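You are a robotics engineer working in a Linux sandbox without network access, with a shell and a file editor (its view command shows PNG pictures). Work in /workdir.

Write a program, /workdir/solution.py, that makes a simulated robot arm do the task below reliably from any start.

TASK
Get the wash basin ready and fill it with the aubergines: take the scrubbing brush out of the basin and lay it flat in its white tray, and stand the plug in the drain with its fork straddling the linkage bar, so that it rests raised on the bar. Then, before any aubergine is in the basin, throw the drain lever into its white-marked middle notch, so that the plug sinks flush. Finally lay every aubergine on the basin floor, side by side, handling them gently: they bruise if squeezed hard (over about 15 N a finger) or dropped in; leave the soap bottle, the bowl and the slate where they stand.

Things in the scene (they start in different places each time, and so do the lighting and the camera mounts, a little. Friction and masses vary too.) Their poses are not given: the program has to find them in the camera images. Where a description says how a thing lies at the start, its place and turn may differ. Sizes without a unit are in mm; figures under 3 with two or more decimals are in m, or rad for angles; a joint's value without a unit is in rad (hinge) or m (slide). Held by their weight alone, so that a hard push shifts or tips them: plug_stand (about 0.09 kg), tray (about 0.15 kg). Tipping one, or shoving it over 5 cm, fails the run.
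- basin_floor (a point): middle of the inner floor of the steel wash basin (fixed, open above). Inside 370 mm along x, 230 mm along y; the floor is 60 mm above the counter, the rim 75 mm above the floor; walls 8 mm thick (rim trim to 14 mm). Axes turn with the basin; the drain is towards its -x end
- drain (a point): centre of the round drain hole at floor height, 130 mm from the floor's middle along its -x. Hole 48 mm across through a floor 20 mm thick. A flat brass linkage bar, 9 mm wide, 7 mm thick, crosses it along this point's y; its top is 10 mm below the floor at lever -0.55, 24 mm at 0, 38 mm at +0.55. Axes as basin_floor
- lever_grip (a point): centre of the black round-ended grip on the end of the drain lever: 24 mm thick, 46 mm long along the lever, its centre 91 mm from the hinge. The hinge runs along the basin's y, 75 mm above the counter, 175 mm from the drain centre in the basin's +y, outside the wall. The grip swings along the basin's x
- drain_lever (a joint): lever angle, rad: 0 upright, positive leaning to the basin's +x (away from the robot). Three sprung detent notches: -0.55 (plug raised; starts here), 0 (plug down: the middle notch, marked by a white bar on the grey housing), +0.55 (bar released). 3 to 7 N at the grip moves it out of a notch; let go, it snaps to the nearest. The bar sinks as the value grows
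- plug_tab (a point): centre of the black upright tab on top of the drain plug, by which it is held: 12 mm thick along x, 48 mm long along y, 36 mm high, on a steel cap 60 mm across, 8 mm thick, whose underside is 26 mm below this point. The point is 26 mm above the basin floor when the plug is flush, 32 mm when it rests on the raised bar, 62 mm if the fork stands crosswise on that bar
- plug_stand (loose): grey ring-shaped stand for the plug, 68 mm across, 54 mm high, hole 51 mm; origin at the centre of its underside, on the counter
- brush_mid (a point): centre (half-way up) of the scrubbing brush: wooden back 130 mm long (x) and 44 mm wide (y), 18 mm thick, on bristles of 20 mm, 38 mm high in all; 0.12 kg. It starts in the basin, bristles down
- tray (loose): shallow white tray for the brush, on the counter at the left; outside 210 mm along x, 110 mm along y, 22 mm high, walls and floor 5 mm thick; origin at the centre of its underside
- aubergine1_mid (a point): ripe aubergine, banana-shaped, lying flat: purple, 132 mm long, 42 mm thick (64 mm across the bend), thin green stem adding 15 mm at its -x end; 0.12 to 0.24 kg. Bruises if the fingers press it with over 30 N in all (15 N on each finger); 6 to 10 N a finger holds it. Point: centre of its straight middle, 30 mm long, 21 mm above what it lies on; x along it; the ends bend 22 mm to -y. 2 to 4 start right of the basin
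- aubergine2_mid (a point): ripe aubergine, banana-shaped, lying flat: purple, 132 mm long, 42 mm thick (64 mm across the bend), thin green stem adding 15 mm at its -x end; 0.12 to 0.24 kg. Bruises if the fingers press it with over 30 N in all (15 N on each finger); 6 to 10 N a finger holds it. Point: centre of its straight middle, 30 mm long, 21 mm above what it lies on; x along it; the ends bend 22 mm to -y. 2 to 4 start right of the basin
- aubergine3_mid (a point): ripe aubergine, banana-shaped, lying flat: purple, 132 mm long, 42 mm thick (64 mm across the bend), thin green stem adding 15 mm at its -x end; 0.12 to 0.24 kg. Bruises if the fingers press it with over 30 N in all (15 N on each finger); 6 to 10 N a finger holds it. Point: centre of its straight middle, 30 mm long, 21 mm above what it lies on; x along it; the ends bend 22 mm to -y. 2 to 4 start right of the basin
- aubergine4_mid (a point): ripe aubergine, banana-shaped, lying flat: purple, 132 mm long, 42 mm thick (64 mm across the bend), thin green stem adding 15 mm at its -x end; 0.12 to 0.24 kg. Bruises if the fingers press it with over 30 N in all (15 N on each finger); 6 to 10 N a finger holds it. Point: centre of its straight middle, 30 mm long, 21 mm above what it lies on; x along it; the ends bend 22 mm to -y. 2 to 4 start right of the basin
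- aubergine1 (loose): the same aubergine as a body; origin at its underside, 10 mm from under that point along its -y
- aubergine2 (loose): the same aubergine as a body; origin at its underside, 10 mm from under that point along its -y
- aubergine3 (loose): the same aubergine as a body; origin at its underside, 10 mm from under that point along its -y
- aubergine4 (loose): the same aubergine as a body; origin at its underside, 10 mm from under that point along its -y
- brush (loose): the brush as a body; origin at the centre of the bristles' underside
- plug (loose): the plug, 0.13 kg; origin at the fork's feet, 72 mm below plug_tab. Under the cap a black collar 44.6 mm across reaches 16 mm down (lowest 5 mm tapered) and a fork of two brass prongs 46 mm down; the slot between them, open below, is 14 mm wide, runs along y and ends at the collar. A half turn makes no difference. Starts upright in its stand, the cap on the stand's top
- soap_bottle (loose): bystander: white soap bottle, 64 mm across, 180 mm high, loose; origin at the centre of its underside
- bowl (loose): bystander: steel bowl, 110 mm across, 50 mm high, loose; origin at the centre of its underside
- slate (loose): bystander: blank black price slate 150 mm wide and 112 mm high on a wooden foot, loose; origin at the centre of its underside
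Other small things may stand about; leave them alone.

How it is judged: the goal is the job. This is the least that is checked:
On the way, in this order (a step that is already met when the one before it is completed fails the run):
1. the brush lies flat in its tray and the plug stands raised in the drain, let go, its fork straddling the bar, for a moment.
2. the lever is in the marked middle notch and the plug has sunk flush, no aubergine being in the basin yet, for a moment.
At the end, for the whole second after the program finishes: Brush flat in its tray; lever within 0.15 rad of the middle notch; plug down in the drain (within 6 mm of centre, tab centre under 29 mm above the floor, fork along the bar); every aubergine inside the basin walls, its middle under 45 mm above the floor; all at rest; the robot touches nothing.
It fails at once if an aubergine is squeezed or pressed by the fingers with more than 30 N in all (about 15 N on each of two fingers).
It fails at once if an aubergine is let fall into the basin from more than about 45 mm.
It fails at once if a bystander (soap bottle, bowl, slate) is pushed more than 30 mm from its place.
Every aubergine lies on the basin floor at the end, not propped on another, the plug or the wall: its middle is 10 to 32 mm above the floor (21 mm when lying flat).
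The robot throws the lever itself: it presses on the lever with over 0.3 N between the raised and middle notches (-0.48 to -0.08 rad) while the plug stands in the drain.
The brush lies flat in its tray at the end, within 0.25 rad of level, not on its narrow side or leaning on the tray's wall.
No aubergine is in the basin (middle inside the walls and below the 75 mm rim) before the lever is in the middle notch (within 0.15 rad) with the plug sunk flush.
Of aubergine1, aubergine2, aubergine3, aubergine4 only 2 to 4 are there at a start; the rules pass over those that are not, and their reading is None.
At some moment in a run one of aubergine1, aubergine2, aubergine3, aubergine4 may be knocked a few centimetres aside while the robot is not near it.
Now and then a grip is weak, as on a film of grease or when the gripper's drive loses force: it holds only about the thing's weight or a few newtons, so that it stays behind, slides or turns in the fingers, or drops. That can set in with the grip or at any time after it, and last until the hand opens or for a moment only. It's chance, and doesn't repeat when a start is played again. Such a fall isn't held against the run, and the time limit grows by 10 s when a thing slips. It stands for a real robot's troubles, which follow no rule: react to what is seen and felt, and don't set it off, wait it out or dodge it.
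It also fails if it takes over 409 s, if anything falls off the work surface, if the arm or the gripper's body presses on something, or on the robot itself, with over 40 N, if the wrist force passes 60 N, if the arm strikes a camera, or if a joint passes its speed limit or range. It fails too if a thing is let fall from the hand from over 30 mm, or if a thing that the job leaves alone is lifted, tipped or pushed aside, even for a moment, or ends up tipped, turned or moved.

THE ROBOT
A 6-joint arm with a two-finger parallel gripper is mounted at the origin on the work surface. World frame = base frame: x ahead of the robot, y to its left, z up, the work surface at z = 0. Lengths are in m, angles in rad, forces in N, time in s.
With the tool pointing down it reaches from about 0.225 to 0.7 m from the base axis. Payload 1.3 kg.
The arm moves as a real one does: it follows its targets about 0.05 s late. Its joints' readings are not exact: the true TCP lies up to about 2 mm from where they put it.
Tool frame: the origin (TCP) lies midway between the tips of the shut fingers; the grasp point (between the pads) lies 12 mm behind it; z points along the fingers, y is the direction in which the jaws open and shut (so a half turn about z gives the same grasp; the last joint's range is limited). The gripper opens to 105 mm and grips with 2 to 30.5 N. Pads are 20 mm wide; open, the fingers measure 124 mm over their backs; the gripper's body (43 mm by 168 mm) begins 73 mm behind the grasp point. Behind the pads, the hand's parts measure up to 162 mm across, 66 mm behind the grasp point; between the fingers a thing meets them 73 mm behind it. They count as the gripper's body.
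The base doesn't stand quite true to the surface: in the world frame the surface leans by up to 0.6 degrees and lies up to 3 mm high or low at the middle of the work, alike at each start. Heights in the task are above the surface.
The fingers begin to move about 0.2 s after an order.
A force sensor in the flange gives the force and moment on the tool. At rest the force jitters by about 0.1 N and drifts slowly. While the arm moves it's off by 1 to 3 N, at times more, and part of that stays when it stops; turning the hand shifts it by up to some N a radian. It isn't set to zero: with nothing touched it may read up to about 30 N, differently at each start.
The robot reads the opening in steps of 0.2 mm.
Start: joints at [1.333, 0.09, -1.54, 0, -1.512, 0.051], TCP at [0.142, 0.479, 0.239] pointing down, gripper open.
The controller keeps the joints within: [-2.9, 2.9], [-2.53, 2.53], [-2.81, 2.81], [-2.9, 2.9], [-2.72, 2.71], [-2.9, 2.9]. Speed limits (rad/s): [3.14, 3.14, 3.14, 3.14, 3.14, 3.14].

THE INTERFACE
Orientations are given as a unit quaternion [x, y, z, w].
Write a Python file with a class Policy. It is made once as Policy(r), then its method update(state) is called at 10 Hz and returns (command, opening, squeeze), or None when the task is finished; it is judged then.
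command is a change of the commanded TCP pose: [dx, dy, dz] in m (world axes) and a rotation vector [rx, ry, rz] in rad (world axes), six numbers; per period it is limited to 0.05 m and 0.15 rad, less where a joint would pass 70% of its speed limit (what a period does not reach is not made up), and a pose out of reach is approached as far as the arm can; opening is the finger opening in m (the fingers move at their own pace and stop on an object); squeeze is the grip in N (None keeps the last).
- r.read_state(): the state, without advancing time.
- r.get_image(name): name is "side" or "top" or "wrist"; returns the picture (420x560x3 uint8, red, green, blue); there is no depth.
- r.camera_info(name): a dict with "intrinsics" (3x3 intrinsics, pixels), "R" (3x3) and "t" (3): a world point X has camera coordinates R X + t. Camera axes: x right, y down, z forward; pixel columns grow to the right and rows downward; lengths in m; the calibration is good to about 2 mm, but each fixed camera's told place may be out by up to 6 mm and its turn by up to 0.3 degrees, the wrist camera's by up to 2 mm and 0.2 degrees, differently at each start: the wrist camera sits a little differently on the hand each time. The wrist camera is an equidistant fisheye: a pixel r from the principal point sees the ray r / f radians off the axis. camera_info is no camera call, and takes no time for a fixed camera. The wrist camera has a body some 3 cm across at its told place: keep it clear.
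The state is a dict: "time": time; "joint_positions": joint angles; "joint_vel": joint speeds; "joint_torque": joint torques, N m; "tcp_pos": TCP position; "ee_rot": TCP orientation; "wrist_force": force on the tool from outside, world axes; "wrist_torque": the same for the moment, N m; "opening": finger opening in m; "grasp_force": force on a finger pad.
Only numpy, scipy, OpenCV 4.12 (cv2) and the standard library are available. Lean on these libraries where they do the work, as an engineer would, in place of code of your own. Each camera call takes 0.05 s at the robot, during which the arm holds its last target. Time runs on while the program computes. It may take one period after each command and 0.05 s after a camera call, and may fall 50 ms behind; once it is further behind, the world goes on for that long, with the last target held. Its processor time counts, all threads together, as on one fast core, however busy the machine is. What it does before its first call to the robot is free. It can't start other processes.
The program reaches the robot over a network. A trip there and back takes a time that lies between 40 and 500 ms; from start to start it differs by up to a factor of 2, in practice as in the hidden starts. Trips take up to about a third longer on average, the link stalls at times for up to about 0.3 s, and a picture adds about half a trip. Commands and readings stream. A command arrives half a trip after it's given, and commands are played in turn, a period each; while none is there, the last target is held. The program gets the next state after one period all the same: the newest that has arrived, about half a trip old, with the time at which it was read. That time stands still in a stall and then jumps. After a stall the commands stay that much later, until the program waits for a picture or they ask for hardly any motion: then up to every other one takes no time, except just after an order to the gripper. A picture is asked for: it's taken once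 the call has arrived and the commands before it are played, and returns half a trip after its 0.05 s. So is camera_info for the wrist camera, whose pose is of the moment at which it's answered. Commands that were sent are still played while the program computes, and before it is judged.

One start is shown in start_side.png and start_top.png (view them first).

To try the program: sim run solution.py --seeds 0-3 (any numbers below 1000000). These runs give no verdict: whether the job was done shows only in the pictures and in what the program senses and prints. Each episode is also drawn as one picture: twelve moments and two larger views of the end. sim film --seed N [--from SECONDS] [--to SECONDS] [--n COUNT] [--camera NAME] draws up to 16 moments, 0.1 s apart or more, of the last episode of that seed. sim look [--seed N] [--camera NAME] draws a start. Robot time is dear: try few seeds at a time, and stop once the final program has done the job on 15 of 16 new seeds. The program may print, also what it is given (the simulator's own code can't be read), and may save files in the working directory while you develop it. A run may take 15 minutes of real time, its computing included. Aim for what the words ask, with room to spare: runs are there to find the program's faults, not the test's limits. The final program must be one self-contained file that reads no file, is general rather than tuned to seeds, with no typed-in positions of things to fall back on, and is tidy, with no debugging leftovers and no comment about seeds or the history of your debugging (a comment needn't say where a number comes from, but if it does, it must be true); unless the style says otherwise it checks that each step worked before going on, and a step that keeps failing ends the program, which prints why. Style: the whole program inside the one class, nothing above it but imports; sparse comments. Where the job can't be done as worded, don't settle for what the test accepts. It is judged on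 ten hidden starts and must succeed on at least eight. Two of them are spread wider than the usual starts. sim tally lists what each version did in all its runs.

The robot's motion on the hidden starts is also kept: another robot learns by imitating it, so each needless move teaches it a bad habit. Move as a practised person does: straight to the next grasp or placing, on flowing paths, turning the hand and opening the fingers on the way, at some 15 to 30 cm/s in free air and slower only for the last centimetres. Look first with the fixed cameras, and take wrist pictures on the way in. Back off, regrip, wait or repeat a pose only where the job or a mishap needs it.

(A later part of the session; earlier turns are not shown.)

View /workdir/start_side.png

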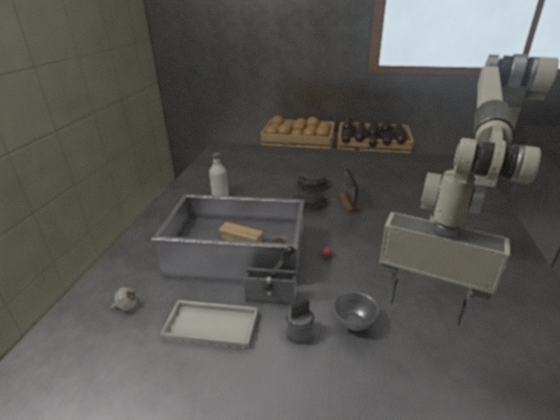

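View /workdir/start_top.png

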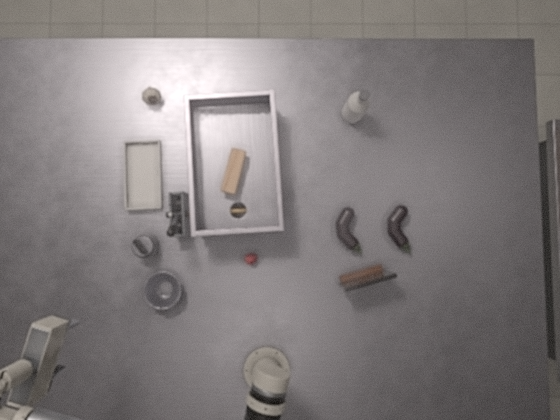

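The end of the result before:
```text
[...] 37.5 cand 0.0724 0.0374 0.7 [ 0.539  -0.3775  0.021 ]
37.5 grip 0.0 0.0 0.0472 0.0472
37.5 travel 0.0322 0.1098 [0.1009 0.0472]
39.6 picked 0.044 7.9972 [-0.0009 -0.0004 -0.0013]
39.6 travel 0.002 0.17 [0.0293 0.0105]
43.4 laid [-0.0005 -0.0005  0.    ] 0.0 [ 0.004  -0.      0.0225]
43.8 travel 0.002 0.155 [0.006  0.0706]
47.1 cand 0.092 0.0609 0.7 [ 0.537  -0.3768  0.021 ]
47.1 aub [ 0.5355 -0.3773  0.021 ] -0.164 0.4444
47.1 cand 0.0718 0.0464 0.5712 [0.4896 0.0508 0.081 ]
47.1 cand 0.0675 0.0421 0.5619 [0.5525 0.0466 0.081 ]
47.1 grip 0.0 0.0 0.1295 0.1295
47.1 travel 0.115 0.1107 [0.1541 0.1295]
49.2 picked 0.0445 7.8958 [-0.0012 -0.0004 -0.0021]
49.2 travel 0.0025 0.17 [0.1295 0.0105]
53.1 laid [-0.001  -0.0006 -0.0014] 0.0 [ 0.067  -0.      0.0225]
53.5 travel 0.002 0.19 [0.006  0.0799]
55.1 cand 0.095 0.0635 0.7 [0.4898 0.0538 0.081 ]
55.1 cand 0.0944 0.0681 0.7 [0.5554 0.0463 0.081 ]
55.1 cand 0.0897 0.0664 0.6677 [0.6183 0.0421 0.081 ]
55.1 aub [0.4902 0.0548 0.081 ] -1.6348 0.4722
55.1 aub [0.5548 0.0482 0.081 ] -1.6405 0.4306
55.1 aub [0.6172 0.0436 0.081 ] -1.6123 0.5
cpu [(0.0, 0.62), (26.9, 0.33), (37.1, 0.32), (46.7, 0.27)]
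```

View /workdir/pics/z.png

```bash
cd /workdir; grep drawn run.log; cp $(grep -o '/workdir/pics/film.*png' run.log) pics/f.png
```

View /workdir/pics/f.png

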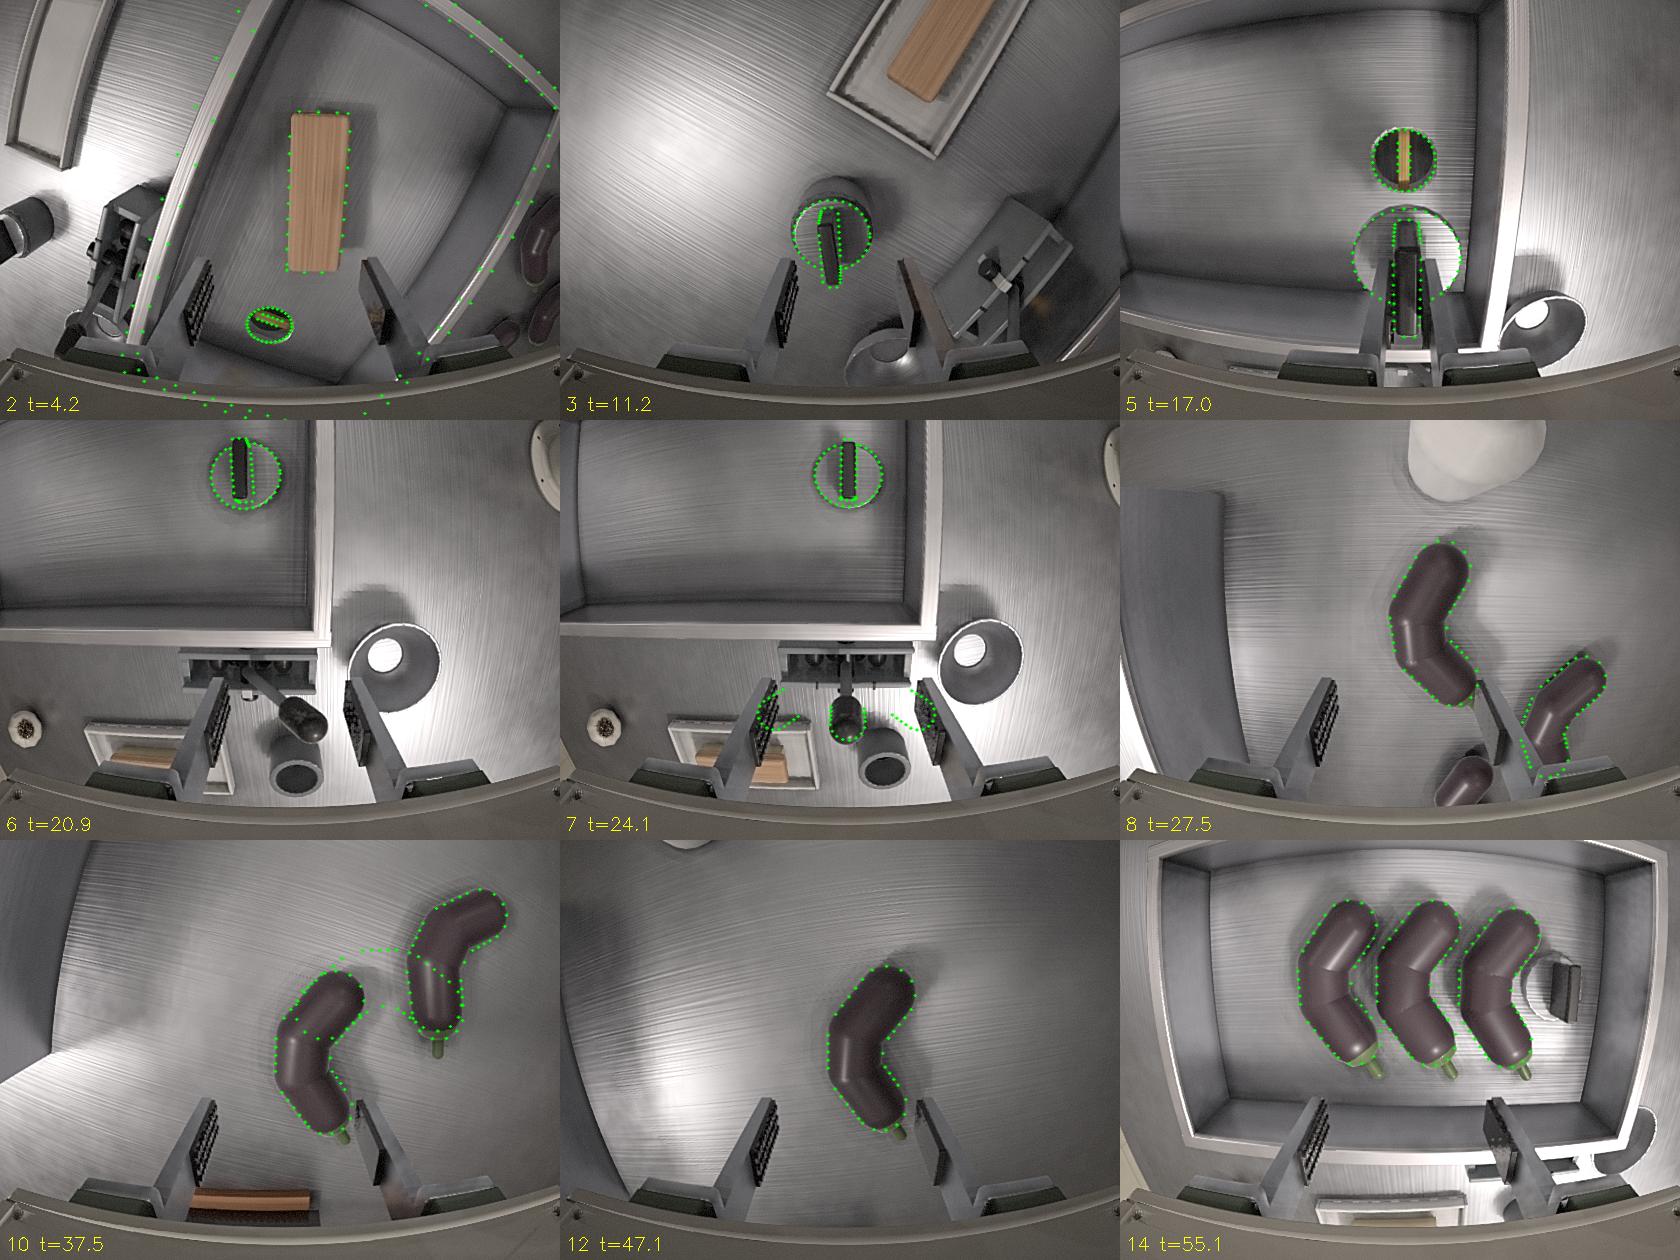

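```text
seed 0 drawn, picture: /workdir/pics/film_22_0.png
```

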